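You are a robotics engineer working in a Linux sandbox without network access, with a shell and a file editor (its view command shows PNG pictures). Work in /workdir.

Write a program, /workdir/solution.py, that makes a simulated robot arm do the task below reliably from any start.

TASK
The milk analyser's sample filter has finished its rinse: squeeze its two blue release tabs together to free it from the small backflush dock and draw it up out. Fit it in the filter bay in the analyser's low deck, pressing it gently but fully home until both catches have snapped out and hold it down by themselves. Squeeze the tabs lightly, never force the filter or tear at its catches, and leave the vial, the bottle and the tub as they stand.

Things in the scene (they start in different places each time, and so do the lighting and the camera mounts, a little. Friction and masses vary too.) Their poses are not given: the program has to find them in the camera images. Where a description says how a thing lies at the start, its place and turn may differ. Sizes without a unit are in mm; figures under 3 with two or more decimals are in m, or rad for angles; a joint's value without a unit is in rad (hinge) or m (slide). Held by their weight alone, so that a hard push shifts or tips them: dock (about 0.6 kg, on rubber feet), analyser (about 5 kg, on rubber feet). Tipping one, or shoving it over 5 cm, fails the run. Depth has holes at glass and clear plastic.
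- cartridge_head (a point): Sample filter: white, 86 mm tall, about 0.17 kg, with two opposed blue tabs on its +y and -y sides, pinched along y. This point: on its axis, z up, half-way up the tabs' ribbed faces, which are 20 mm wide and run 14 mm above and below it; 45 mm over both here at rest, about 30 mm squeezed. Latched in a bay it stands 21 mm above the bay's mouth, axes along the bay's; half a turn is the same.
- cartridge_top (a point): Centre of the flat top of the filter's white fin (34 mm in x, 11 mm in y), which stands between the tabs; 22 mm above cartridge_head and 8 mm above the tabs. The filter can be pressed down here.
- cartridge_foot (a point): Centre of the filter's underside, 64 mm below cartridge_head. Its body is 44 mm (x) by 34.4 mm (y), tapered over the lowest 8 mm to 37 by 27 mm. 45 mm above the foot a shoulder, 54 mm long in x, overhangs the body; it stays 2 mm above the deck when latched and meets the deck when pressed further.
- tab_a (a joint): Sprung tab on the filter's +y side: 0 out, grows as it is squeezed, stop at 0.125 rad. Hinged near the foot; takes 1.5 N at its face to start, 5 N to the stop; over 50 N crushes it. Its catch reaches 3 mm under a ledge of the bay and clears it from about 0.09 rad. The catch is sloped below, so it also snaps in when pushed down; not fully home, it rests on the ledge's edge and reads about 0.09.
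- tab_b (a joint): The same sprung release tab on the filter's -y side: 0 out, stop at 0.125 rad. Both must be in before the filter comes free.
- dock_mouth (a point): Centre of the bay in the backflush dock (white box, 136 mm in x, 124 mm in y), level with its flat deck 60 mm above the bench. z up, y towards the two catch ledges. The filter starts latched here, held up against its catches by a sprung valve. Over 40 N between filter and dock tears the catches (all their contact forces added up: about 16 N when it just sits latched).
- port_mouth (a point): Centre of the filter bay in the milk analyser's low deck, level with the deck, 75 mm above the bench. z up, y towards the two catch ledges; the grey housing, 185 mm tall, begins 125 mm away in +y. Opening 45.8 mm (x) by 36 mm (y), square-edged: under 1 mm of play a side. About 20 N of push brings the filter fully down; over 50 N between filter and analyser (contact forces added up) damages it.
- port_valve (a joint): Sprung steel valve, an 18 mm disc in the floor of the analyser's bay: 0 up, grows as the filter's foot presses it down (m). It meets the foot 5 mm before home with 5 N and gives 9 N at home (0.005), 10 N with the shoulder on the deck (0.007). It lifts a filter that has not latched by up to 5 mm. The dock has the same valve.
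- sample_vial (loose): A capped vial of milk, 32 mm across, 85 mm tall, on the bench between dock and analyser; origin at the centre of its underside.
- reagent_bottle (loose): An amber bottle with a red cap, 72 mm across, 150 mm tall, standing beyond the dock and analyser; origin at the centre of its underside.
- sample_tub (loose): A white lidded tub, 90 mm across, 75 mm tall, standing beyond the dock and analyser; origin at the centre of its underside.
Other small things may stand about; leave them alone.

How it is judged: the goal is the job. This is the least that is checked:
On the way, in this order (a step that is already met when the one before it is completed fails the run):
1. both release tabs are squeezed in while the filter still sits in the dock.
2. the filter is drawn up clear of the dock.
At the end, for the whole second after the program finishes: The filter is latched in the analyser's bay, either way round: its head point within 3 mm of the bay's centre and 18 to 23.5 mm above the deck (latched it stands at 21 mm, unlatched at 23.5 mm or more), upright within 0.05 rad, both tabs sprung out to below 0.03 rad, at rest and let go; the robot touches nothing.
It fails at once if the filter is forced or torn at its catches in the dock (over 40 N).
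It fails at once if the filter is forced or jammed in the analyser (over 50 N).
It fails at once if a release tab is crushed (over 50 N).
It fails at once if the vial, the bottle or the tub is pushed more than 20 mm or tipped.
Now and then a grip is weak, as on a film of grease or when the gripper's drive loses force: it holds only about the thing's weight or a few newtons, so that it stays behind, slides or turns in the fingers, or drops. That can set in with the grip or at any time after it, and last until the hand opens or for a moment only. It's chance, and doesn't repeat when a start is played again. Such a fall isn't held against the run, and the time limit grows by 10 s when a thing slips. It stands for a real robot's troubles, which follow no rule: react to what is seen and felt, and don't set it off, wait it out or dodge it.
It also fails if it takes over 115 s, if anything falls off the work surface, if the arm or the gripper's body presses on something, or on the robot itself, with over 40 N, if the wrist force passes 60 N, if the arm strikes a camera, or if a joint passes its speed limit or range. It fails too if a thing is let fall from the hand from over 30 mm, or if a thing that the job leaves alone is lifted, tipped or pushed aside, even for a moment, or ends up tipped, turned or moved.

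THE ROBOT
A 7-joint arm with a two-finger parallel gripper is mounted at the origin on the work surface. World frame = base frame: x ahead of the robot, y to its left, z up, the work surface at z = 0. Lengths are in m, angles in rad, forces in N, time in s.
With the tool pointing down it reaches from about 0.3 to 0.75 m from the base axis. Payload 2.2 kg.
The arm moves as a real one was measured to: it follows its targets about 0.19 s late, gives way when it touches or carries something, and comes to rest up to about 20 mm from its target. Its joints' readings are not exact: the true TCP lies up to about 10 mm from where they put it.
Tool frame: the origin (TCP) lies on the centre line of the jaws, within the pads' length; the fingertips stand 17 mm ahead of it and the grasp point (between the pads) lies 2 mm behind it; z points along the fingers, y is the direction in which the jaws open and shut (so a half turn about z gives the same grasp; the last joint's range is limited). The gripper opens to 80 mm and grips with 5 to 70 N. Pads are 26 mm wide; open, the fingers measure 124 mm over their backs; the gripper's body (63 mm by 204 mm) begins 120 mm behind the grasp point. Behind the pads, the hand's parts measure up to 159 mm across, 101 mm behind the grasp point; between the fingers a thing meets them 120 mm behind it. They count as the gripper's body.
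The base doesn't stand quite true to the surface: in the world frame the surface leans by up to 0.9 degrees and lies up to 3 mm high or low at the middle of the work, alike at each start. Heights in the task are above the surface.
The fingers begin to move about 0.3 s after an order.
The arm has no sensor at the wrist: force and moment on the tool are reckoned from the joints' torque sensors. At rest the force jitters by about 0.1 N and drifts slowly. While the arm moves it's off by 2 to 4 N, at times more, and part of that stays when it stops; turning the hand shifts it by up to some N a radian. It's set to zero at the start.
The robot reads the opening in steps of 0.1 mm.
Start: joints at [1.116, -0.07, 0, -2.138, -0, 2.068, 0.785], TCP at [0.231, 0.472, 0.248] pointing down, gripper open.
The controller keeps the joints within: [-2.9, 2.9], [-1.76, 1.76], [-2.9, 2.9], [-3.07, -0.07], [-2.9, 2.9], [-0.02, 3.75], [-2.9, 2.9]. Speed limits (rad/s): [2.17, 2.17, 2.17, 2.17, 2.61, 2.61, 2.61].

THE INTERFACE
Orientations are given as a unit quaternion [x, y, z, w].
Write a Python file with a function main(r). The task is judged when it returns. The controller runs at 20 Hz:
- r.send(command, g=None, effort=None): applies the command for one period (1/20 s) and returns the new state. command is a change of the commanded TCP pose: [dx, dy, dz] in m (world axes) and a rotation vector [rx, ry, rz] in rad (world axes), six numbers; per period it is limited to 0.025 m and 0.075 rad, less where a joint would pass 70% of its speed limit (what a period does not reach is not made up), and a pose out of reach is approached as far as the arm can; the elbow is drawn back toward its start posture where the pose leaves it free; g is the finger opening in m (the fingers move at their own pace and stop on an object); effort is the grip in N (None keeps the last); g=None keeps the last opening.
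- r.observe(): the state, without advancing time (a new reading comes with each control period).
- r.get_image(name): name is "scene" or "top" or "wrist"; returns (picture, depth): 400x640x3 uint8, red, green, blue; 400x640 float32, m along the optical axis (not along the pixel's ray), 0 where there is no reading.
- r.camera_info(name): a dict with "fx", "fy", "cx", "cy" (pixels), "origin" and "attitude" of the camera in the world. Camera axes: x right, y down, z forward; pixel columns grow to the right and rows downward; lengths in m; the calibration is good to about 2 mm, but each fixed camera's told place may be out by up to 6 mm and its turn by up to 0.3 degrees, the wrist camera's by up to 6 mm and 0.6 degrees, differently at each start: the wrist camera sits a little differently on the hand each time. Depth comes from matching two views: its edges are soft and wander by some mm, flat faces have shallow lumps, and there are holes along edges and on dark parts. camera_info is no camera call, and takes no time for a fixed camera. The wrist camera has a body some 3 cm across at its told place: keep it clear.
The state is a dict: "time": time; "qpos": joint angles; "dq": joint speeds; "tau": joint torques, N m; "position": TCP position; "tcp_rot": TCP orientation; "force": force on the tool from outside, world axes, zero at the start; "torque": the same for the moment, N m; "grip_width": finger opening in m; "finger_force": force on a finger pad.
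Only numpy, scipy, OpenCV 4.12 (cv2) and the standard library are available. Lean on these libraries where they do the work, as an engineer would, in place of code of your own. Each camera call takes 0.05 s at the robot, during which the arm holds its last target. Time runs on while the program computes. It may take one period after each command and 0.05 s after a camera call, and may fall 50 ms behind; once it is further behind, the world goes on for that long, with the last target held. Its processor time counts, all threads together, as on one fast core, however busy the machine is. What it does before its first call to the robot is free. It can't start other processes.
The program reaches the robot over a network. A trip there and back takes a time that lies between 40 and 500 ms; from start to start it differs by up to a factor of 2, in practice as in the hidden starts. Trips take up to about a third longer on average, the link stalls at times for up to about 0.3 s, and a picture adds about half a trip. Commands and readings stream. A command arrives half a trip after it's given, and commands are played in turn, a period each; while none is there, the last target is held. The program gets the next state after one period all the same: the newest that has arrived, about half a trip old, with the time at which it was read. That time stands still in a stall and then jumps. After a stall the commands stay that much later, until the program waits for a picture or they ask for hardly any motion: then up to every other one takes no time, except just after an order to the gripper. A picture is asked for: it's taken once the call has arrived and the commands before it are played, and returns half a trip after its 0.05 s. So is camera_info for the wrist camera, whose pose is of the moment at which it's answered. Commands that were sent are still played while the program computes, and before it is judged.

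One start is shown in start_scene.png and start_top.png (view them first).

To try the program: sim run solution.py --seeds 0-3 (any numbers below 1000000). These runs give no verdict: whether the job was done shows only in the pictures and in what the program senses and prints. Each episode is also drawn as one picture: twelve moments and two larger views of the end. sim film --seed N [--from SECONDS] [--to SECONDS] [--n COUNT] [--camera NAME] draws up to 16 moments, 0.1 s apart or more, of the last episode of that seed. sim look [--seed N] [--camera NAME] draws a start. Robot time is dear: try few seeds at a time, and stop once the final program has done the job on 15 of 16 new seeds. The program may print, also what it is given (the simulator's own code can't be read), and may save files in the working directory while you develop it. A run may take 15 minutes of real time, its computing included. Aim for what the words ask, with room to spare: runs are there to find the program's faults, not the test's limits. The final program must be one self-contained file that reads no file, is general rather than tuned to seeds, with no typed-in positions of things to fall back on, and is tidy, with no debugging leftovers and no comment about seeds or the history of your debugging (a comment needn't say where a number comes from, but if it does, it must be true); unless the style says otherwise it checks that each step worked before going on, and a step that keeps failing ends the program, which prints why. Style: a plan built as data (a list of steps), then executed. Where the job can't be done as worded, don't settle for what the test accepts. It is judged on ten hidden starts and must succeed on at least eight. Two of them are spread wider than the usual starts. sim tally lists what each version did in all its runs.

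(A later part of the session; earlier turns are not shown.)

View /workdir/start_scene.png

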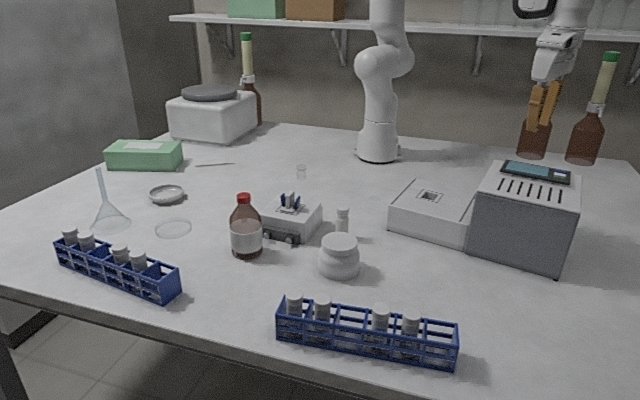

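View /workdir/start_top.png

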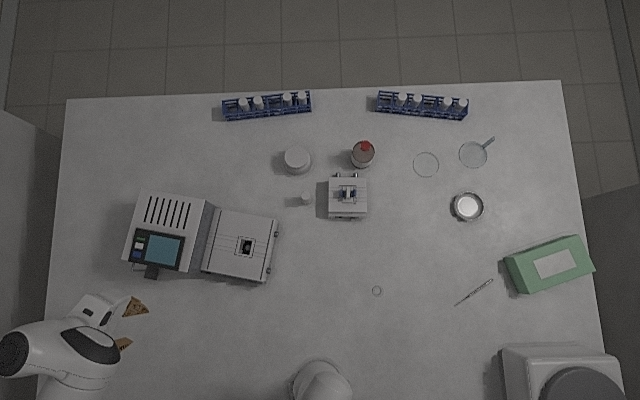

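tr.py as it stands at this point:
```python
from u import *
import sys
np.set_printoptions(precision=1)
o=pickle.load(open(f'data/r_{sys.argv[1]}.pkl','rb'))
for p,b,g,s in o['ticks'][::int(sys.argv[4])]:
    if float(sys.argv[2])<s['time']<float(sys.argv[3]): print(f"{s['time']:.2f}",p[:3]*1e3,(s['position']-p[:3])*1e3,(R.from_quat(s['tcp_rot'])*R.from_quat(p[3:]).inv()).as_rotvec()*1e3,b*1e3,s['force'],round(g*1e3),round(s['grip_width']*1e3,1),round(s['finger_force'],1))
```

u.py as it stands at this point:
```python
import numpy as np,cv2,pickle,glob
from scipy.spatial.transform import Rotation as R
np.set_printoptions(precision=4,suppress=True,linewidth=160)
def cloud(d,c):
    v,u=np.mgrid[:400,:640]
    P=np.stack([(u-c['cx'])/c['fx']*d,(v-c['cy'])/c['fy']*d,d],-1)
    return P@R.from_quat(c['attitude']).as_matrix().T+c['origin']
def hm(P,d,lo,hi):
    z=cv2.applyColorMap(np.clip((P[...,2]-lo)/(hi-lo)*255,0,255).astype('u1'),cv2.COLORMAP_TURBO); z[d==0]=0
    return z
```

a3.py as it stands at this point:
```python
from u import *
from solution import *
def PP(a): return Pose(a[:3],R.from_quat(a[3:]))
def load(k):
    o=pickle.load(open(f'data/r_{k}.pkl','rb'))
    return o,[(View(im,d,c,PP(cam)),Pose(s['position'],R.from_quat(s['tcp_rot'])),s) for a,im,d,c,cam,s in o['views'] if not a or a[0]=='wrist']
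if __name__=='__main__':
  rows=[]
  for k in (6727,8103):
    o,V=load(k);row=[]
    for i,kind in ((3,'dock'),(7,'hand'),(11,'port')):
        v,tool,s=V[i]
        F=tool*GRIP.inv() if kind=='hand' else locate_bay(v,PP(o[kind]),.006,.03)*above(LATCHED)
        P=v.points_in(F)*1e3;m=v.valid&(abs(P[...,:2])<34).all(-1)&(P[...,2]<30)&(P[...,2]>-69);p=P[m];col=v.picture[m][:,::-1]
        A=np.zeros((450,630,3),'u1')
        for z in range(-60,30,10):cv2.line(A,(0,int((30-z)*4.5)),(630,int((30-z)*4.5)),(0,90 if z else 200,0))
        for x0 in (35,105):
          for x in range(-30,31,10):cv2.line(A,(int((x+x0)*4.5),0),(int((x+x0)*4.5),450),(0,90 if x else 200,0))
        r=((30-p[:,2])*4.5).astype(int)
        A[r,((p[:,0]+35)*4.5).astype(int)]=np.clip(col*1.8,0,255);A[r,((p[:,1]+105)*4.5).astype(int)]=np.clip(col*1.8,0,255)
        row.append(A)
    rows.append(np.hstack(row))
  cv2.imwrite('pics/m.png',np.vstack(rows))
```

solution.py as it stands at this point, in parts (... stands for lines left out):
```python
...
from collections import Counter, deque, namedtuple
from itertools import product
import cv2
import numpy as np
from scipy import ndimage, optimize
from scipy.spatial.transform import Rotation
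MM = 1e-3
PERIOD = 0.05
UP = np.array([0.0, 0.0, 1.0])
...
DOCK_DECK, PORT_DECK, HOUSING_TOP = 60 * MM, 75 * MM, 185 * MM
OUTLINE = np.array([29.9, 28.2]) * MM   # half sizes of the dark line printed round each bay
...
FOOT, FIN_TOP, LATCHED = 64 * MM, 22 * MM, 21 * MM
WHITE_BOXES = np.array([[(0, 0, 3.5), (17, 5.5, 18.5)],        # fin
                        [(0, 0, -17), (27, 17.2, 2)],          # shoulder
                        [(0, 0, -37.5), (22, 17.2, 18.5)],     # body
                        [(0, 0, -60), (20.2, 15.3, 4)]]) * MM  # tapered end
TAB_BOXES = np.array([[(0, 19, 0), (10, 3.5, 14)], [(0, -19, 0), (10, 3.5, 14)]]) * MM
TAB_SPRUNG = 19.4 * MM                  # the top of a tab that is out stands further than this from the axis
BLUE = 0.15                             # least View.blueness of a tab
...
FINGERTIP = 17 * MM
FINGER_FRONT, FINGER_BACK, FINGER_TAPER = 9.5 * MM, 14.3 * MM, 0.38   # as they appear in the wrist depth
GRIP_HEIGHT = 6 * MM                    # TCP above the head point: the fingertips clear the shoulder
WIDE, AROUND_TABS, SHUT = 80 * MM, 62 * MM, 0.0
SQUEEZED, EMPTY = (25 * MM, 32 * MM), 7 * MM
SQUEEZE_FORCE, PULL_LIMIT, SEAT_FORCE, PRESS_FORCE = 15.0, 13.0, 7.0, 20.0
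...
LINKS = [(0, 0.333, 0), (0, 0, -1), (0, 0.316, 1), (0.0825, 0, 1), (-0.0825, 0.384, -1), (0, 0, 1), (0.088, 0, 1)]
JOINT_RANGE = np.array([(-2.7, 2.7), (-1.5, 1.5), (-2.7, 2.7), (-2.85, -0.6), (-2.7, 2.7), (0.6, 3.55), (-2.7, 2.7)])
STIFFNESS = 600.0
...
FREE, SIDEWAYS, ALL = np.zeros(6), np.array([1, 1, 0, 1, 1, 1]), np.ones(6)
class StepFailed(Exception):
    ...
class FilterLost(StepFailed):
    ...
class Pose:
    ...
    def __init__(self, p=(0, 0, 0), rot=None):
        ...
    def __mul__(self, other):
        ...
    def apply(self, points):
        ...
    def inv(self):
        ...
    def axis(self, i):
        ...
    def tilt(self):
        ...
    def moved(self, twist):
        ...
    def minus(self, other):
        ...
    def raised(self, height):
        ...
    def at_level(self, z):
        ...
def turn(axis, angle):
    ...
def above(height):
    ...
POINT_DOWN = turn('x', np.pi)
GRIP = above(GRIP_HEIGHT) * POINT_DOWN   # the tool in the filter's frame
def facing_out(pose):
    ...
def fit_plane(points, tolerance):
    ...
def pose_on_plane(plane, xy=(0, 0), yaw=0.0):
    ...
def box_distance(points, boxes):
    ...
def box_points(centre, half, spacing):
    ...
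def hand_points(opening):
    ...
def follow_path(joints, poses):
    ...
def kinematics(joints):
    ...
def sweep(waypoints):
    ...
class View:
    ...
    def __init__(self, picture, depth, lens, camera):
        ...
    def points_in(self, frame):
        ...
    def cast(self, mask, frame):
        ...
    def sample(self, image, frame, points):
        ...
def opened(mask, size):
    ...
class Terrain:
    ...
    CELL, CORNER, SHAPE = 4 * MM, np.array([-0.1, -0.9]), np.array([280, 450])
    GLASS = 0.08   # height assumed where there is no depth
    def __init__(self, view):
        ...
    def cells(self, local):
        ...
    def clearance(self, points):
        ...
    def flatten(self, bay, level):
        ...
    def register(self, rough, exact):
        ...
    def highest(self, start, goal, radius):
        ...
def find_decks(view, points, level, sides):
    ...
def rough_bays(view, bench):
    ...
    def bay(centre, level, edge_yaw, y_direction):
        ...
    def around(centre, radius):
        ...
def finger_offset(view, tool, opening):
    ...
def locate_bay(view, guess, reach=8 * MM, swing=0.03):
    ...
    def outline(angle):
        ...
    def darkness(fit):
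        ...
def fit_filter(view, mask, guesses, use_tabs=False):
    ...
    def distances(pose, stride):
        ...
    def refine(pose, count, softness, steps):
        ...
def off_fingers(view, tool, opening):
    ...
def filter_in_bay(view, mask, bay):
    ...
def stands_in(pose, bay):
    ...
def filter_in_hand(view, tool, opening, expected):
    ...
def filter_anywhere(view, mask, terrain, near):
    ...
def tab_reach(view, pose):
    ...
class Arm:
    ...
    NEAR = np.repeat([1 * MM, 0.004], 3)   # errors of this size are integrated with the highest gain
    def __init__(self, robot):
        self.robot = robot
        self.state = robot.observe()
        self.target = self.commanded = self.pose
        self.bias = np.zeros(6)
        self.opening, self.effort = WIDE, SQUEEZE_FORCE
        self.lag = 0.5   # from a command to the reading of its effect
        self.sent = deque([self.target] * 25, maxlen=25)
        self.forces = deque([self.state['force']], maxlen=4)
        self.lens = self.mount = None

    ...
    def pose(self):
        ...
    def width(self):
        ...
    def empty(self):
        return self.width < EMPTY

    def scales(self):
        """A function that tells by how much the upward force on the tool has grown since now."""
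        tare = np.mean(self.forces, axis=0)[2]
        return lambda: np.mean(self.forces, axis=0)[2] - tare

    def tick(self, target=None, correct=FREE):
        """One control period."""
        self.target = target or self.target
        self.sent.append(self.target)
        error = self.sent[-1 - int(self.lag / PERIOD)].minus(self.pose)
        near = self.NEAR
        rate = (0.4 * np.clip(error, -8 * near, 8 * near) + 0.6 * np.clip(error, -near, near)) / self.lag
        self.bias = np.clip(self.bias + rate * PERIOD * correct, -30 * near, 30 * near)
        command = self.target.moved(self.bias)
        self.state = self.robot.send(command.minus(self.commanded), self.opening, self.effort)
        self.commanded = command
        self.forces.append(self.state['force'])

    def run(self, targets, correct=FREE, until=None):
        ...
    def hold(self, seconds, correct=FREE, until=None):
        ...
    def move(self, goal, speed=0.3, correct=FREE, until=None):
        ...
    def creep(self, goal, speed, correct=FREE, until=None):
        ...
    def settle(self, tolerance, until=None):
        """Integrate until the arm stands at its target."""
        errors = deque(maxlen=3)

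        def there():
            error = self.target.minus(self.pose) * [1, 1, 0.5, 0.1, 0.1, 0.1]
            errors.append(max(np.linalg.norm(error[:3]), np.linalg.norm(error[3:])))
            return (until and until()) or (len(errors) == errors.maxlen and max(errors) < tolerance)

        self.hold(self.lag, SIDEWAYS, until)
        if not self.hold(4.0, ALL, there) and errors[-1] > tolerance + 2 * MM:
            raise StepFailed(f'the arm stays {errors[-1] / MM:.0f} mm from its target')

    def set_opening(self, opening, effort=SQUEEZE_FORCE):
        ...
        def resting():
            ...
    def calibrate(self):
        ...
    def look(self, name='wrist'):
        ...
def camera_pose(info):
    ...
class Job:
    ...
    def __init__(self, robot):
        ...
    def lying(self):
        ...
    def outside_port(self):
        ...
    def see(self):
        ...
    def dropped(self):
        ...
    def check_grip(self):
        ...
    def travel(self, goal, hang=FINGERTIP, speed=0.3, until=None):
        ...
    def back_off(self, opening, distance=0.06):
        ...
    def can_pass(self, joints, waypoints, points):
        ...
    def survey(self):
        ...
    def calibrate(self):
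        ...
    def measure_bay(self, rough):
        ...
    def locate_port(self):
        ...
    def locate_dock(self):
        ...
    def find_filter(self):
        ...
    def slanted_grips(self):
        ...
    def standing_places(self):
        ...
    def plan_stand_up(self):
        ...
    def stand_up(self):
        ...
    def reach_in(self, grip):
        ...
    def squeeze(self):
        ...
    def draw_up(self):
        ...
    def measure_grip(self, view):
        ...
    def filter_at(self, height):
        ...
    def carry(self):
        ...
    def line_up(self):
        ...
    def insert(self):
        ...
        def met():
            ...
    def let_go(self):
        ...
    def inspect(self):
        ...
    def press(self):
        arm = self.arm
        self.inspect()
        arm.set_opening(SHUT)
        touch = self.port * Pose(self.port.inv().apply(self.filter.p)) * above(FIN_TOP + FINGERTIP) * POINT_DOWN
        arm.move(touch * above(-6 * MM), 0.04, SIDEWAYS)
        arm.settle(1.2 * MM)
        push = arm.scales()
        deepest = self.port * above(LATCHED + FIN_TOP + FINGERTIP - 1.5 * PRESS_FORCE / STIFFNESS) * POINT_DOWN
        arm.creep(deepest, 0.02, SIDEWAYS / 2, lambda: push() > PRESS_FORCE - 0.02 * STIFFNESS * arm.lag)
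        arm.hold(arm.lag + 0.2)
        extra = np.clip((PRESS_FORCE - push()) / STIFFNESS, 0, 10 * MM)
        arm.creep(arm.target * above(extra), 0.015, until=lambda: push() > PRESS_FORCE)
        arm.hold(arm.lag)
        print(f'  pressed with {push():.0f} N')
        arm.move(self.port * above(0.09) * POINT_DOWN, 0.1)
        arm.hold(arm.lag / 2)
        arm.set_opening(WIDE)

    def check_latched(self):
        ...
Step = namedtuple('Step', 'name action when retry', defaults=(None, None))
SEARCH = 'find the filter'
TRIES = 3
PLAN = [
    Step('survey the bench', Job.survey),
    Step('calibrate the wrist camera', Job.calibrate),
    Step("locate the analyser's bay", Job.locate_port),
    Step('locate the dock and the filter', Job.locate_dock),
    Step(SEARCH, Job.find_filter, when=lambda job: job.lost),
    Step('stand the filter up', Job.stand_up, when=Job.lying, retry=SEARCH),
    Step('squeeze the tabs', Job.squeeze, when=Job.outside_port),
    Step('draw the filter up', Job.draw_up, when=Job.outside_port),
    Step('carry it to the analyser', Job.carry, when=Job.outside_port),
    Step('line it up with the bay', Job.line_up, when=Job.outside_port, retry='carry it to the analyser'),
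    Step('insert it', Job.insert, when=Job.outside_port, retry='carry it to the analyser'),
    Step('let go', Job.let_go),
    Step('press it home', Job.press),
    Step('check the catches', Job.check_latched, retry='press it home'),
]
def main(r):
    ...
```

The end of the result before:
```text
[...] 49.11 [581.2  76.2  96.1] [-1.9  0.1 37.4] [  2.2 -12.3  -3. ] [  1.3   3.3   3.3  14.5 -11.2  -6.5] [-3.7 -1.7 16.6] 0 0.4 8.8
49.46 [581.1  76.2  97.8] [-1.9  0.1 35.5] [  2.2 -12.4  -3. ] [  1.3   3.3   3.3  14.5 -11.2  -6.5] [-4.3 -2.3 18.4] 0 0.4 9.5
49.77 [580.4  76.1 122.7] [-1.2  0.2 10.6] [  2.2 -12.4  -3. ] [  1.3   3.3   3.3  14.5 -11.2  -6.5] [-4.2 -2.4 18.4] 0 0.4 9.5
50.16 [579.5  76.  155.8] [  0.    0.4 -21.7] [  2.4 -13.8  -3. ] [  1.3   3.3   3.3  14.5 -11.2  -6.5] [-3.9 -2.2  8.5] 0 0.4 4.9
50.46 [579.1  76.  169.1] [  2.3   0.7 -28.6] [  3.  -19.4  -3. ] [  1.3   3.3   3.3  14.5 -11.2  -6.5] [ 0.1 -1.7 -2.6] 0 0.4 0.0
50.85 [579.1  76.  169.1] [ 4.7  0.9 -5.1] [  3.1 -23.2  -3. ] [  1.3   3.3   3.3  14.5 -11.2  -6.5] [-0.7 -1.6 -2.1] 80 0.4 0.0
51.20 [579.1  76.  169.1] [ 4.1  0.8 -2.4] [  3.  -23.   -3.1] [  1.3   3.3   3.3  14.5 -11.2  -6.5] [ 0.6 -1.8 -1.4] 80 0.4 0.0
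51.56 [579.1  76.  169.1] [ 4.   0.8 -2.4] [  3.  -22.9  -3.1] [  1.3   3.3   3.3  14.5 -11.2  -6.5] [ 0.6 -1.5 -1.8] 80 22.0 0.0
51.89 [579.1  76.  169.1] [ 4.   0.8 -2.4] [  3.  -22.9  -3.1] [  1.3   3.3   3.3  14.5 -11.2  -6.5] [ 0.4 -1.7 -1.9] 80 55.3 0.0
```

```bash
cd /workdir; cat > s1.py <<'E'
import numpy as np,itertools
def sim(g1,g2,lead,delay,tau,db,e0,s0,lag):
    n=120;x=-e0;b=0;cmd=[x+s0*db]*40;base=cmd[0];E=[e0]*5;done=None
    for i in range(n):
        e=-x;E.append(e);p=e+lead*lag*(e-E[-5])/.2
        if done is None:
            b+=(g1*np.clip(p,-8,8)+g2*np.clip(p,-1,1))/lag*.05
            if i>4 and max(abs(e),abs(p))<1: done=i*.05
        cmd.append(base+b);u=cmd[-1-int(delay/.05)]-x
        x+=np.sign(u)*max(abs(u)-db,0)*.05/tau
    return done or 6,abs(x)
for g1,g2,lead in [(.4,.6,0),(.4,.6,1),(.4,.6,1.5),(.6,.6,1.2),(.6,1,1),(.6,1,1.5),(.8,.8,1.2),(.8,1.2,1.2),(.8,1.2,1.6),(1,1,1.3)]:
    r=np.array([sim(g1,g2,lead,d,t,db,e,s,d+.2) for d,t,db,e,s in itertools.product((.25,.35,.55),(.15,.3,.6),(1,4),(2,4,8),(-1,1))])
    print(g1,g2,lead,r.mean(0).round(2),np.percentile(r,95,axis=0).round(2))
E
python3 s1.py
```

```text
0.4 0.6 0 [2.2  0.79] [4.4  2.21]
0.4 0.6 1 [2.53 0.41] [4.9  0.72]
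0.4 0.6 1.5 [2.92 0.52] [5.7  0.83]
0.6 0.6 1.2 [2.36 0.36] [4.58 0.83]
0.6 1 1 [2.03 0.39] [3.88 0.86]
0.6 1 1.5 [2.42 0.39] [4.5  0.95]
0.8 0.8 1.2 [2.06 0.41] [3.83 0.85]
0.8 1.2 1.2 [1.95 0.51] [3.61 1.3 ]
0.8 1.2 1.6 [2.2  0.77] [4.73 2.52]
1 1 1.3 [1.87 0.8 ] [3.05 3.23]
```

```bash
cd /workdir; python3 - <<'E'
s=open('/workdir/solution.py').read()
def rep(a,b):
    global s
    assert s.count(a)==1,a
    s=s.replace(a,b)
rep("""        error = self.sent[-1 - int(self.lag / PERIOD)].minus(self.pose)
        near = self.NEAR
        rate = (0.4 * np.clip(error, -8 * near, 8 * near) + 0.6 * np.clip(error, -near, near)) / self.lag
""","""        self.errors.append(self.sent[-1 - int(self.lag / PERIOD)].minus(self.pose))
        error, near = self.coming_error(), self.NEAR
        rate = (0.6 * np.clip(error, -8 * near, 8 * near) + 0.8 * np.clip(error, -near, near)) / self.lag
""")
rep("""    def tick(self""","""    def coming_error(self):
        \"\"\"The tracking error that will be left once the commands under way have taken effect.\"\"\"
        trend = (self.errors[-1] - self.errors[0]) / ((self.errors.maxlen - 1) * PERIOD)
        return self.errors[-1] + 1.2 * self.lag * trend

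    def tick(self""")
rep("""        self.forces = deque(""","""        self.errors = deque([np.zeros(6)], maxlen=6)
        self.forces = deque(""")
rep("""        errors = deque(maxlen=3)

        def there():
            error = self.target.minus(self.pose) * [1, 1, 0.5, 0.1, 0.1, 0.1]
            errors.append(max(np.linalg.norm(error[:3]), np.linalg.norm(error[3:])))
            return (until and until()) or (len(errors) == errors.maxlen and max(errors) < tolerance)

        self.hold(self.lag, SIDEWAYS, until)
        if not self.hold(4.0, ALL, there) and errors[-1] > tolerance + 2 * MM:
            raise StepFailed(f'the arm stays {errors[-1] / MM:.0f} mm from its target')
""","""        def miss():
            errors = np.array([self.errors[-1], self.coming_error()]) * [1, 1, 0.5, 0.1, 0.1, 0.1]
            return np.linalg.norm(errors.reshape(4, 3), axis=1).max()

        self.hold(self.lag, SIDEWAYS, until)
        if not self.hold(4.5, ALL, lambda: (until and until()) or miss() < tolerance) and miss() > tolerance + 2 * MM:
            raise StepFailed(f'the arm stays {miss() / MM:.0f} mm from its target')
""")
rep('''stands at its target."""
''','''stands at its target."""

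''')
rep("arm.move(touch * above(-6 * MM), 0.04, SIDEWAYS)","arm.move(touch * above(-6 * MM), 0.04)")
open('/workdir/solution.py','w').write(s)
E
cat > drop.py <<'E'

def _hook(arm):
    j=DEV['job']
    if j.held is None or DEV.get('n',0)>30: return
    if 'frac' not in DEV: DEV['frac']=FRAC(j)
    a=(arm.target.p-j.dock.p)[:2]@(j.port.p-j.dock.p)[:2]/np.sum((j.port.p-j.dock.p)[:2]**2)
    if 'n' not in DEV and a>DEV['frac']: DEV['n']=0; log('drop at',a)
    if 'n' in DEV:
        DEV['n']+=1
        if DEV['n']==1: arm.opening=.055
        if DEV['n']==8: arm.opening=0.0
DEV['hook']=_hook
FRAC=lambda j: .1+.35*((j.dock.p[0]*1000)%1)
E
cat solution.py harness.py drop.py > devdrop.py; sim run devdrop.py --seeds 6-7
```

```text
seed 6: ran (42.4 s, 1.2 s of it while the program computed)
  peaks (forces smoothed over 0.04 s; joint_speed as a share of its limit): {'wrist_N': 6.48, 'joint_speed': 0.37}
  printed:
      0.0 s  survey the bench
      0.3 s  calibrate the wrist camera
          # off [ 1.5  1.6 -2.4] lag 0.603
      1.3 s  locate the analyser's bay
      5.3 s  locate the dock and the filter
      8.9 s  squeeze the tabs
      failed: the arm stays 8 mm from its target
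     17.4 s  squeeze the tabs
          # slow settle 4.358 [ 0.4 -2.3  1.7 -2.2 -1.9 -1.6]
     28.4 s  draw the filter up
          # held True [  0.4   0.1  -2.1   3.7  -0.2 -12.1] 27.141
     31.5 s  carry it to the analyser
          # drop at 0.393
      failed: the filter slipped from the fingers
     34.5 s  find the filter
          # found [377.5  22.   29.6] [-99.4  -2.4  10.9]
     37.2 s  stand the filter up
      failed: the hand cannot get at the filter where it lies
     37.2 s  find the filter
          # found [376.7  24.7  30.3] [-99.5  -1.3  10.4]
     39.3 s  stand the filter up
      failed: the hand cannot get at the filter where it lies
     39.3 s  find the filter
          # found [377.1  24.6  30.4] [-99.4  -1.5  11. ]
     40.8 s  stand the filter up
      failed: the hand cannot get at the filter where it lies
    Giving up: "stand the filter up" failed 3 times, the last time because the hand cannot get at the filter where it lies.
    key 6829
seed 7: ran (36.56 s, 1.16 s of it while the program computed)
  peaks (forces smoothed over 0.04 s; joint_speed as a share of its limit): {'wrist_N': 5.7, 'joint_speed': 0.4}
  printed:
      0.0 s  survey the bench
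      0.3 s  calibrate the wrist camera
          # off [ 2.  -2.2  0.7] lag 0.503
      1.1 s  locate the analyser's bay
      5.0 s  locate the dock and the filter
      8.5 s  squeeze the tabs
      failed: the arm stays 10 mm from its target
     17.3 s  squeeze the tabs
     23.5 s  draw the filter up
          # held True [-0.6 -0.6 -0.4 10.6  0.7 -3.8] 27.141
     26.4 s  carry it to the analyser
          # drop at 0.391
      failed: the filter slipped from the fingers
     29.6 s  find the filter
          # found [380.3  59.2  32.5] [99.3  1.6 11.4]
     31.8 s  stand the filter up
      failed: the hand cannot get at the filter where it lies
     31.8 s  find the filter
          # found [376.7  61.2  33. ] [-99.3  -2.3  11.3]
     33.7 s  stand the filter up
      failed: the hand cannot get at the filter where it lies
     33.7 s  find the filter
          # found [376.6  61.5  33. ] [-99.3  -0.8  11.7]
     35.0 s  stand the filter up
      failed: the hand cannot get at the filter where it lies
    Giving up: "stand the filter up" failed 3 times, the last time because the hand cannot get at the filter where it lies.
    key 7381
seed 6 drawn, picture: /workdir/pics/film_14_6.png
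seed 7 drawn, picture: /workdir/pics/film_14_7.png
2 run
```

```bash
cd /workdir; python3 tr.py 7381 10 17.3 3
```

View /workdir/pics/film_14_6.png

```text
10.03 [ 533.3 -252.8  132. ] [-0.9 -0.3 -0.5] [ 0.6  1.5 10.3] [  4.   -3.6   3.2  -9.4 -11.9   8. ] [-0.  -1.1  1.2] 62 62.0 0.0
10.19 [ 533.3 -252.8  132. ] [-0.3  0.6 -0.7] [-1.2  1.9 16.6] [  3.7  -3.5   3.6  -5.5 -13.7   1.4] [-1.3 -1.7 -0.5] 62 62.0 0.0
10.35 [ 533.3 -252.8  132. ] [-0.   1.4 -1. ] [ 0.4  1.6 18.1] [  3.1  -4.4   4.2  -3.2 -15.1  -5.3] [-0.5 -2.1 -0.4] 62 62.0 0.0
10.50 [ 533.3 -252.8  132. ] [-0.1  1.4 -1.2] [ 2.5  1.  16.1] [  2.7  -5.4   4.7  -5.  -15.3 -10.7] [-0.8 -1.3  0.1] 62 62.0 0.0
11.15 [ 533.3 -252.8  131.2] [-0.8 -1.2 -0.3] [ 7.9 -2.2 -3.7] [  3.2  -4.7   4.9  -9.7 -13.3  -7.4] [ 0.1 -1.   0.2] 62 62.0 0.0
11.30 [ 533.4 -252.9  127.6] [-0.6 -0.8  3.3] [ 8.2 -2.5 -3.3] [  3.8  -3.1   4.9 -14.8 -10.5  -0.7] [ 0.3 -1.3  0.1] 62 62.0 0.0
11.37 [ 533.4 -253.1  121.9] [-0.6 -0.6  9. ] [ 8.5 -2.8 -2.3] [  3.9  -3.1   4.9 -17.3  -9.3   1.4] [ 0.5 -1.8 -0. ] 62 62.0 0.0
11.37 [ 533.4 -253.3  114.9] [-0.6 -0.4 16. ] [ 8.9 -3.3 -1.1] [  4.   -2.8   4.9 -19.7  -8.4   3.1] [ 0.5 -1.8 -0. ] 62 62.0 0.0
11.76 [ 533.4 -253.5  107.4] [ 0.7  2.8 23.3] [ 2.3 -0.1  9.2] [  3.6  -3.7   4.9 -18.4  -9.7   0.1] [-0.1 -2.6  0.7] 62 62.0 0.0
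11.88 [ 533.4 -253.7  100.4] [ 0.9  3.2 30.3] [ 1.8 -0.4 11.4] [  2.6  -5.4   4.9 -14.6 -12.2  -6.4] [-0.5 -2.5 -0.3] 62 62.0 0.0
12.03 [ 533.4 -253.9   94.7] [ 1.   2.9 35.2] [-0.5 -1.4 13. ] [  2.   -6.5   4.9 -12.9 -12.2 -10.5] [ 0.3 -2.7  0.4] 62 62.0 0.0
12.21 [ 533.4 -254.    91.1] [ 0.8  2.9 32.2] [-3.7 -0.9 13.7] [  1.5  -7.    4.9  -9.8 -10.8 -14.5] [ 0.4 -1.9  0.5] 62 62.0 0.0
12.33 [ 533.4 -254.1   90.3] [ 0.5  2.4 26.1] [-4.1 -0.4 11.3] [  1.5  -7.6   4.9  -6.3 -10.8 -18. ] [-0.8 -1.3  1.4] 62 62.0 0.0
12.50 [ 533.4 -254.1   90.3] [-0.8 -0.3 17.2] [-4.4  0.5  5.5] [  2.   -7.4   4.9  -4.2 -11.5 -18.6] [-0.9 -1.5  1. ] 62 62.0 0.0
12.66 [ 533.4 -254.1   90.3] [-2.1 -2.7 10.8] [-3.8  2.   0. ] [  3.3  -5.8   4.9  -2.6 -12.8 -15.2] [ 0.8 -0.6  1.3] 62 62.0 0.0
12.79 [ 533.4 -254.1   90.3] [-2.7 -3.5  7.3] [-2.4  3.7 -3.6] [  4.8  -4.1   4.9  -2.3 -15.  -10.8] [ 0.2 -1.5  1. ] 62 62.0 0.0
12.93 [ 533.4 -254.1   90.3] [-3.2 -3.8  5.8] [-0.8  4.6 -6.2] [  6.1  -2.6   5.9  -3.8 -17.8  -6.4] [-0.1 -1.3  1.1] 62 62.0 0.0
13.09 [ 533.4 -254.1   90.3] [-3.2 -3.8  5.7] [ 0.8  3.9 -7.2] [  7.2  -1.4   6.1  -5.9 -20.1  -2.2] [-0.9 -1.2  1.5] 62 62.0 0.0
13.25 [ 533.4 -254.1   90.3] [-2.3 -2.3  5.7] [ 2.2  2.5 -5. ] [  8.   -0.7   5.1  -8.2 -20.8   0.4] [-0.3 -2.3  0.4] 62 62.0 0.0
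13.41 [ 533.4 -254.1   90.3] [-0.6 -0.2  5.8] [ 3.   0.  -1.2] [  7.5  -1.6   3.8 -10.6 -19.3  -1. ] [-0.7 -2.8  0.5] 62 62.0 0.0
13.55 [ 533.4 -254.1   90.3] [1.  1.5 6. ] [ 3.1 -2.9  2.1] [  6.1  -3.3   2.5 -12.7 -16.4  -4.5] [-0.7 -2.9  0.2] 62 62.0 0.0
13.71 [ 533.4 -254.1   90.3] [2.7 3.1 6.2] [ 2.9 -6.1  5.2] [  4.4  -4.9   1.  -14.2 -12.7  -8.4] [-1.5 -2.7 -0.1] 62 62.0 0.0
13.86 [ 533.4 -254.1   90.3] [3.8 4.1 6.3] [ 2.9 -8.1  7.2] [  2.8  -6.6  -0.5 -15.2  -8.4 -12.6] [-1.  -2.6  0.6] 62 62.0 0.0
14.01 [ 533.4 -254.1   90.3] [3.7 3.7 5.9] [ 2.4 -8.   6. ] [  1.2  -8.2  -1.9 -16.2  -4.5 -16. ] [-0.6 -2.   0. ] 62 62.0 0.0
14.15 [ 533.4 -254.1   90.3] [2.6 2.  4.7] [ 0.8 -5.5  2.9] [  0.4  -8.6  -2.8 -16.   -2.4 -16.5] [-0.7 -3.3 -0. ] 62 62.0 0.0
14.31 [ 533.4 -254.1   90.3] [ 0.8 -0.   3. ] [-0.7 -1.6 -1.3] [  1.   -7.5  -2.7 -14.1  -4.  -13.8] [-0.5 -1.6  1.1] 62 62.0 0.0
14.43 [ 533.4 -254.1   90.3] [-0.5 -1.5  1.6] [-1.8  1.4 -4.7] [  2.3  -5.9  -1.8 -11.9  -7.4  -9.6] [ 0.2 -2.1  0.2] 62 62.0 0.0
14.60 [ 533.4 -254.1   90.3] [-2.1 -3.2  0. ] [-3.2  5.2 -8.5] [  3.8  -4.2  -0.6  -9.6 -11.6  -4.6] [-0.8 -1.5 -0.7] 62 62.0 0.0
14.76 [ 533.4 -254.1   90.3] [-2.8 -3.9 -1.1] [-3.1  7.2 -9.5] [  5.5  -2.5   0.8  -7.2 -16.    0.3] [-0.  -2.2 -0.3] 62 62.0 0.0
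14.90 [ 533.4 -254.1   90.3] [-2.5 -3.  -1.2] [-2.   6.9 -8.4] [  6.7  -1.3   1.9  -6.3 -19.5   3.6] [ 0.  -3.3 -0.2] 62 62.0 0.0
15.04 [ 533.4 -254.1   90.3] [-1.5 -1.5 -1.2] [-1.1  5.6 -5.9] [  7.1  -1.4   2.6  -7.2 -21.6   4.9] [-0.6 -2.4  0.1] 62 62.0 0.0
15.14 [ 533.4 -254.1   90.3] [-0.5 -0.4 -1.1] [-0.7  3.9 -4. ] [  6.4  -2.4   3.1  -8.2 -21.7   3.5] [-0.1 -2.3 -0.1] 62 62.0 0.0
15.36 [ 533.4 -254.1   90.3] [ 1.6  1.7 -0.9] [-0.2 -0.1 -0.1] [  5.2  -3.7   3.3  -8.8 -19.7   1.1] [-1.3 -3.6  0.2] 62 62.0 0.0
15.49 [ 533.4 -254.1   90.3] [ 2.7  2.6 -0.7] [-0.2 -2.5  1.7] [  3.6  -5.4   3.2  -9.4 -16.2  -2.1] [-1.2 -2.8  0.2] 62 62.0 0.0
15.66 [ 533.4 -254.1   90.3] [ 3.4  2.7 -0.5] [-0.6 -4.6  2.1] [  1.9  -6.8   3.2  -9.3 -12.8  -4.9] [-1.6 -3.3  0.6] 62 62.0 0.0
15.78 [ 533.4 -254.1   90.3] [ 3.2  2.  -0.5] [-0.7 -5.   0.8] [ 0.6 -7.6  3.1 -8.6 -9.7 -6.1] [-1.4 -1.8  0.3] 62 62.0 0.0
15.96 [ 533.4 -254.1   90.3] [ 2.4  0.4 -0.5] [-0.7 -5.  -2.2] [-0.1 -7.3  3.2 -8.1 -7.4 -4.6] [-0.7 -1.6  0.5] 62 62.0 0.0
16.09 [ 533.4 -254.1   90.3] [ 1.8 -1.1 -0.5] [-0.7 -5.  -4.9] [ 0.1 -6.   3.4 -7.8 -5.5 -1.2] [-1.2 -1.9  0.2] 62 62.0 0.0
16.24 [ 533.4 -254.1   90.3] [ 1.  -2.6 -0.5] [-0.7 -5.  -7.8] [ 0.7 -4.4  3.6 -7.5 -3.7  3.1] [-0.2 -1.2 -0.4] 62 62.0 0.0
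16.39 [ 533.4 -254.1   90.3] [ 0.5 -3.8 -0.5] [-0.7 -5.  -9.9] [ 1.3 -2.7  3.8 -7.2 -1.8  7.6] [ 0.1 -1.7  0.3] 62 62.0 0.0
16.55 [ 533.4 -254.1   90.3] [ 0.3 -4.1 -0.5] [-1.1 -4.8 -9.9] [ 1.8 -1.1  4.  -6.8 -0.  11.7] [-0.1 -1.2 -0.2] 62 62.0 0.0
16.71 [ 533.4 -254.1   90.3] [ 0.8 -3.1 -0.5] [-1.4 -4.6 -6.9] [ 1.8  0.1  4.2 -5.7  1.6 14.2] [-0.3 -1.9 -0.7] 62 62.0 0.0
16.86 [ 533.4 -254.1   90.3] [ 1.5 -1.5 -0.5] [-1.6 -4.4 -2.7] [ 1.1 -0.2  4.4 -4.5  3.2 12.5] [ 0.1 -2.7 -0.6] 62 62.0 0.0
16.98 [ 533.4 -254.1   90.3] [ 2.1 -0.3 -0.5] [-1.8 -4.3  0.7] [ 0.  -1.3  4.6 -3.5  4.8  8.8] [-1.  -3.4  0. ] 62 62.0 0.0
17.15 [ 533.4 -254.1   90.3] [ 2.9  1.4 -0.5] [-1.9 -4.2  5.1] [-1.1 -2.7  4.9 -2.5  6.3  4.6] [-1.2 -3.2 -0.5] 62 62.0 0.0
```

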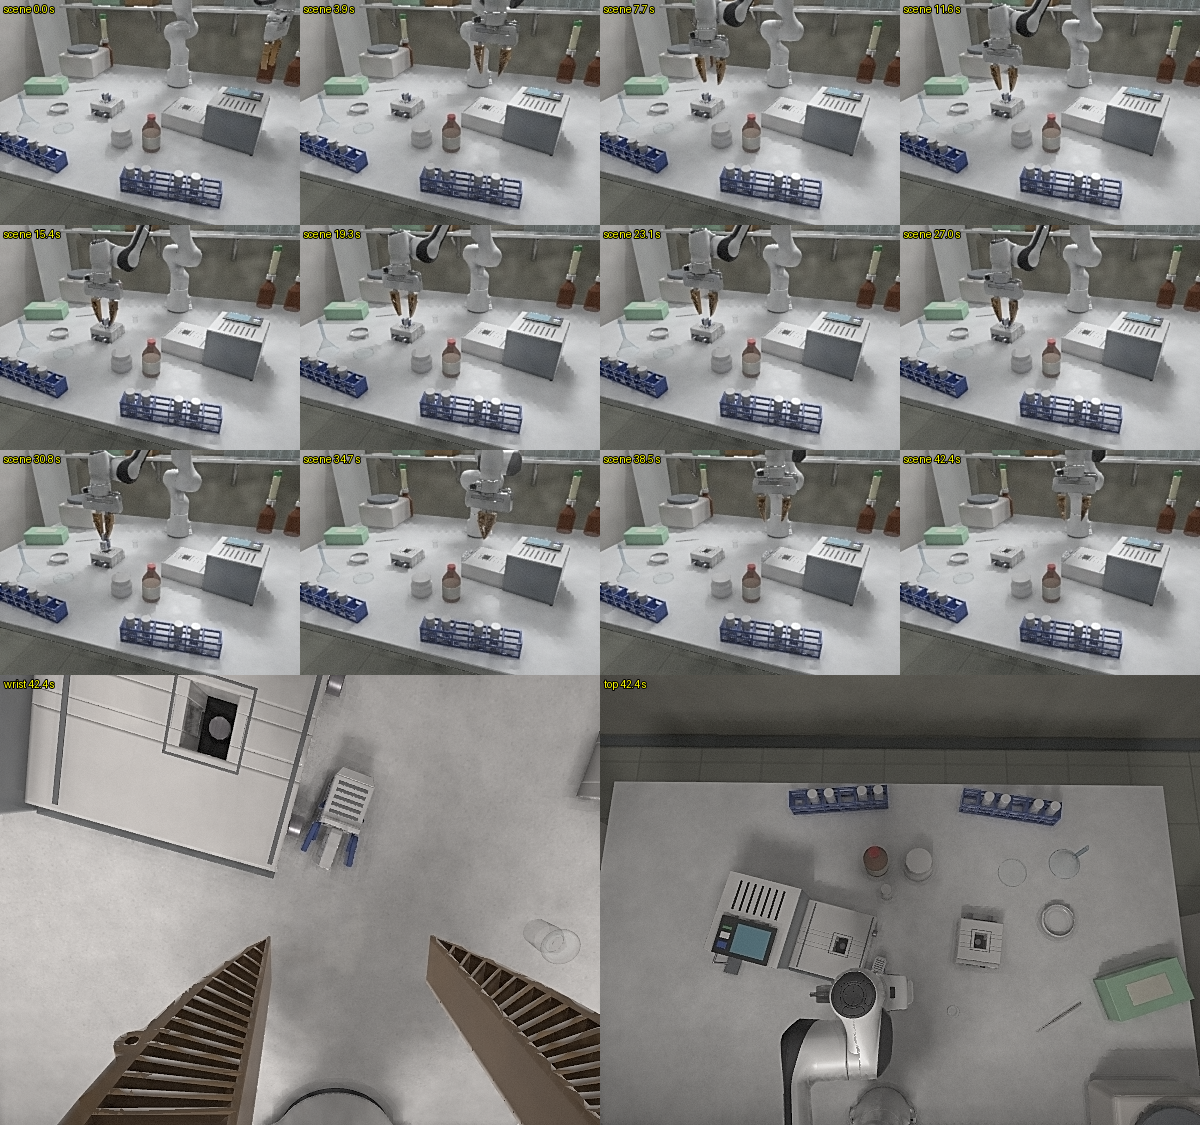

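```bash
cd /workdir; cat > s1.py <<'E'
import numpy as np,itertools
def sim(g1,g2,lead,delay,tau,db,e0,s0,lag,stop):
    n=140;x=-e0;b=0;cmd=[x+s0*db]*40;base=cmd[0];E=[e0]*6;done=None
    for i in range(n):
        e=-x;E.append(e);p=e+lead*lag*(e-E[-6])/.25
        if done is None:
            q=np.clip(p,min(e,0),max(e,0))
            b+=(g1*np.clip(q,-8,8)+g2*np.clip(q,-1,1))/lag*.05
            if stop and i>4 and max(abs(e),abs(p))<1: done=i*.05
        cmd.append(base+b);u=cmd[-1-int(delay/.05)]-x
        x+=np.sign(u)*max(abs(u)-db,0)*.05/tau
    return done or 7,abs(x),np.abs(E[-40:]).max()
for g1,g2,lead in [(.4,.6,0),(.4,.6,1),(.4,.6,1.5),(.4,.6,2),(.5,.4,1.5),(.6,.3,1.5),(.6,.6,1.5),(.6,.6,2),(.6,.8,2),(.8,.3,2)]:
    C=list(itertools.product((.3,.4,.6),((.07,.3),(.1,1),(.2,4),(.5,4)),(2,4,8),(-1,1)))
    r=np.array([sim(g1,g2,lead,d,t,db,e,s,d+.15,1) for d,(t,db),e,s in C])
    k=np.array([sim(g1,g2,lead,d,t,db,e,s,d+.15,0)[2] for d,(t,db),e,s in C])
    print(g1,g2,lead,r.mean(0)[:2].round(2),np.percentile(r,95,axis=0)[:2].round(2),k.mean().round(2),k.max().round(2))
E
python3 s1.py
cat > t3.py <<'E'
from u import *
from solution import *
import solution,time,sys
from a3 import PP
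np.set_printoptions(precision=2)
class Fake:
    def __init__(s,st): s.st=st
    def observe(s): return s.st
def job(k):
    o=pickle.load(open(f'data/r_{k}.pkl','rb'))
    a,im,d,c,cam,s=o['views'][0];v=View(im,d,c,PP(cam))
    j=Job(Fake(o['views'][-1][-1]));j.terrain=Terrain(v);j.rough=rough_bays(v,j.terrain.frame);j.terrain.flatten(j.rough[0],DOCK_DECK)
    j.dock,j.port,j.filter=PP(o['dock']),PP(o['port']),PP(o['filter']);j.terrain.register(j.rough,(j.dock,j.port));return j,o
if __name__=='__main__':
  for k in (6829,7381):
    j,o=job(k);print(j.filter.axis(2),j.terrain.frame.inv().apply(j.filter.p)*1e3,j.port.inv().apply(j.filter.p)*1e3,len(j.standing_places()))
    for g in j.slanted_grips():
        p=j.filter*g;print(j.terrain.clearance(p.apply(hand_points(.062))).min().round(3),follow_path(j.arm.state['qpos'],sweep([j.arm.target,p.at_level(.2),p])))
E
python3 t3.py
```

View /workdir/pics/film_14_7.png

```text
0.4 0.6 0 [2.07 0.52] [4.39 1.97] 0.62 1.94
0.4 0.6 1 [2.49 0.41] [4.92 0.81] 0.16 1.94
0.4 0.6 1.5 [2.83 0.45] [5.6 0.8] 0.23 1.94
0.4 0.6 2 [3.07 0.55] [6.   0.85] 0.31 2.26
0.5 0.4 1.5 [2.72 0.45] [5.32 0.73] 0.22 1.94
0.6 0.3 1.5 [2.48 0.45] [4.66 0.87] 0.15 1.65
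0.6 0.6 1.5 [2.27 0.36] [4.23 0.9 ] 0.07 0.64
0.6 0.6 2 [2.42 0.34] [4.47 0.81] 0.07 0.83
0.6 0.8 2 [2.31 0.33] [4.2  0.87] 0.08 0.64
0.8 0.3 2 [2.13 0.38] [3.9  0.86] 0.05 0.47
[-0.96  0.27  0.11] [371.76  26.99  28.98] [ -69.9  -118.08  -43.6 ] 40
-0.054 None
-0.054 None
-0.051 None
-0.051 None
-0.056 None
-0.056 None
[-0.82  0.56  0.12] [374.13  63.7   30.09] [ -62.47 -129.34  -44.32] 24
-0.066 None
-0.066 None
-0.065 None
-0.065 None
-0.066 None
-0.066 None
```

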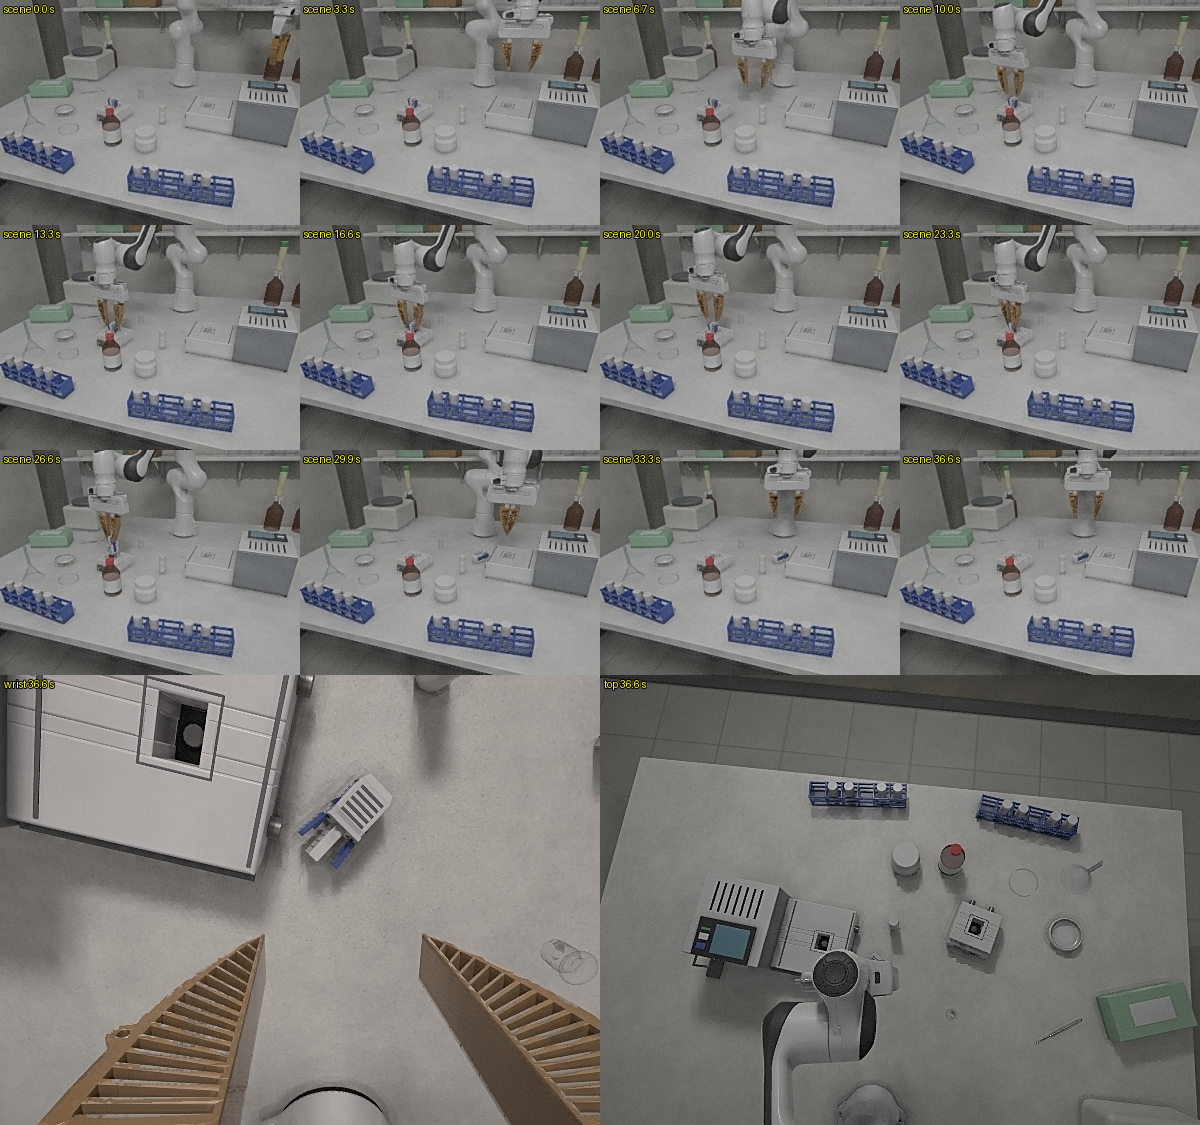

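```bash
cd /workdir; python3 - <<'E'
s=open('/workdir/solution.py').read()
def rep(a,b):
    global s
    assert s.count(a)==1,a
    s=s.replace(a,b)
rep("""        error, near = self.coming_error(), self.NEAR
        rate = (0.6 * np.clip(error, -8 * near, 8 * near) + 0.8 * np.clip(error, -near, near)) / self.lag
""","""        # Only what is not already being made up is integrated.
        error = np.median([np.zeros(6), self.errors[-1], self.coming_error()], axis=0)
        near = self.NEAR
        rate = (0.7 * np.clip(error, -8 * near, 8 * near) + 0.45 * np.clip(error, -near, near)) / self.lag
""")
rep("1.2 * self.lag * trend","1.6 * self.lag * trend")
open('/workdir/solution.py','w').write(s)
E
cat solution.py harness.py > dev.py; sim run dev.py --seeds 6-11 | grep -v -E "survey|calibrate|locate the"
```

```text
seed 6: ran (50.96 s, 1.22 s of it while the program computed)
  peaks (forces smoothed over 0.04 s; joint_speed as a share of its limit): {'wrist_N': 21.7, 'joint_speed': 0.27}
  printed:
          # off [1.5 1.7 0.5] lag 0.603
      9.2 s  squeeze the tabs
     16.7 s  draw the filter up
          # held True [ 0.3 -0.  -0.3 -3.8 -0.7 -5.5] 26.923
     19.8 s  carry it to the analyser
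     25.2 s  line it up with the bay
          # held True [ 0.2 -0.1 -0.4 -2.3 -3.1  5.6] 26.923
     29.5 s  insert it
     33.1 s  let go
     35.2 s  press it home
      pressed with 21 N
     48.4 s  check the catches
      latched: head 21.0 mm above the deck, tabs at 21.4 and 20.9 mm
    Done.
    key 6829
seed 7: ran (50.33 s, 0.83 s of it while the program computed)
  peaks (forces smoothed over 0.04 s; joint_speed as a share of its limit): {'wrist_N': 23.33, 'joint_speed': 0.2}
  printed:
          # off [ 2.1 -2.1 -0.7] lag 0.487
      8.4 s  squeeze the tabs
     16.1 s  draw the filter up
          # held True [-0.  -0.4 -1.8  6.5 -2.3 -4.3] 27.141
     19.0 s  carry it to the analyser
     24.5 s  line it up with the bay
          # held True [ 0.  -0.6 -1.8  4.4 -1.6  0.6] 27.141
     28.5 s  insert it
     31.9 s  let go
     33.8 s  press it home
          # slow settle 3.95 [-0.9 -0.5 -0.2 -1.4  2.1  0.1]
      pressed with 23 N
     48.0 s  check the catches
      latched: head 21.0 mm above the deck, tabs at 21.3 and 20.2 mm
    Done.
    key 7381
seed 8: ran (53.93 s, 0.95 s of it while the program computed)
  peaks (forces smoothed over 0.04 s; joint_speed as a share of its limit): {'wrist_N': 20.31, 'joint_speed': 0.36}
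  printed:
          # off [ 0.3 -2.5  0.1] lag 0.543
      8.7 s  squeeze the tabs
     16.5 s  draw the filter up
          # held True [  0.2  -0.5  -0.2   0.5  -3.2 -21.6] 27.25
     19.4 s  carry it to the analyser
     25.1 s  line it up with the bay
          # held True [  0.2  -0.5  -0.2   1.1   0.1 -26.8] 27.25
          # slow settle 4.992 [-0.9 -0.4  0.  -0.9  3.  -0.3]
     31.4 s  insert it
     34.8 s  let go
     36.6 s  press it home
          # slow settle 4.492 [-0.8 -0.6  0.1 -0.6  1.6  2.8]
      pressed with 20 N
     51.5 s  check the catches
      latched: head 20.9 mm above the deck, tabs at 21.3 and 21.0 mm
    Done.
    key 9456
seed 9: ran (52.83 s, 0.97 s of it while the program computed)
  peaks (forces smoothed over 0.04 s; joint_speed as a share of its limit): {'wrist_N': 20.16, 'joint_speed': 0.37}
  printed:
          # off [1.9 1.9 0.5] lag 0.493
      8.8 s  squeeze the tabs
     16.5 s  draw the filter up
          # held True [ 0.  -0.4 -0.8  0.6 -2.8 -4.7] 27.141
     19.4 s  carry it to the analyser
          # slow settle 3.508 [-2.1 -1.  -1.4  0.9  2.7  6.1]
     25.8 s  line it up with the bay
          # held True [  0.2  -0.6  -0.9  -0.4  -1.4 -11. ] 27.141
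          # slow settle 4.933 [-1.3 -0.1  0.3 -0.5  3.7  0. ]
     32.0 s  insert it
     35.5 s  let go
     37.4 s  press it home
      pressed with 20 N
     50.2 s  check the catches
      latched: head 21.0 mm above the deck, tabs at 21.6 and 20.6 mm
    Done.
    key 9314
seed 10: ran (67.15 s, 0.81 s of it while the program computed)
  peaks (forces smoothed over 0.04 s; joint_speed as a share of its limit): {'wrist_N': 20.79, 'joint_speed': 0.18}
  printed:
          # off [-1.6 -4.1  3.2] lag 0.543
      9.8 s  squeeze the tabs
     18.2 s  draw the filter up
          # held True [ 0.5  0.1 -1.8  4.2 -2.9  3. ] 27.25
     21.4 s  carry it to the analyser
          # slow settle 4.55 [-2.2 -0.6 -1.2 -1.4  3.3 -0.2]
     29.6 s  line it up with the bay
          # held True [ 0.6 -0.1 -1.8 -0.8 -0.8  1.1] 27.25
      failed: the arm stays 4 mm from its target
     36.0 s  carry it to the analyser
     39.7 s  line it up with the bay
          # held True [ 0.4  0.  -1.8  3.3 -4.9  4.3] 27.25
          # slow settle 4.925 [-0.7 -0.7  0.1 -2.4  2.7  0.8]
     45.8 s  insert it
     49.4 s  let go
     51.1 s  press it home
      pressed with 20 N
     64.6 s  check the catches
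      latched: head 21.0 mm above the deck, tabs at 21.5 and 20.9 mm
    Done.
    key 5779
seed 11: ran (44.98 s, 0.7 s of it while the program computed)
  peaks (forces smoothed over 0.04 s; joint_speed as a share of its limit): {'wrist_N': 20.66, 'joint_speed': 0.18}
  printed:
          # off [-3.   1.5  4.2] lag 0.47
      8.8 s  squeeze the tabs
     14.2 s  draw the filter up
          # held True [-0.6 -0.7 -0.6  7.3 -2.9 -1.9] 27.25
     17.2 s  carry it to the analyser
     22.7 s  line it up with the bay
          # held True [-0.8 -0.7 -0.7  3.4 -7.2 -5.5] 27.25
     25.2 s  insert it
     28.5 s  let go
     30.3 s  press it home
      pressed with 20 N
     42.6 s  check the catches
      latched: head 21.1 mm above the deck, tabs at 21.4 and 20.6 mm
    Done.
    key 5849
seed 6 drawn, picture: /workdir/pics/film_20_6.png
seed 7 drawn, picture: /workdir/pics/film_20_7.png
seed 8 drawn, picture: /workdir/pics/film_20_8.png
seed 9 drawn, picture: /workdir/pics/film_20_9.png
seed 10 drawn, picture: /workdir/pics/film_20_10.png
seed 11 drawn, picture: /workdir/pics/film_20_11.png
6 run
```

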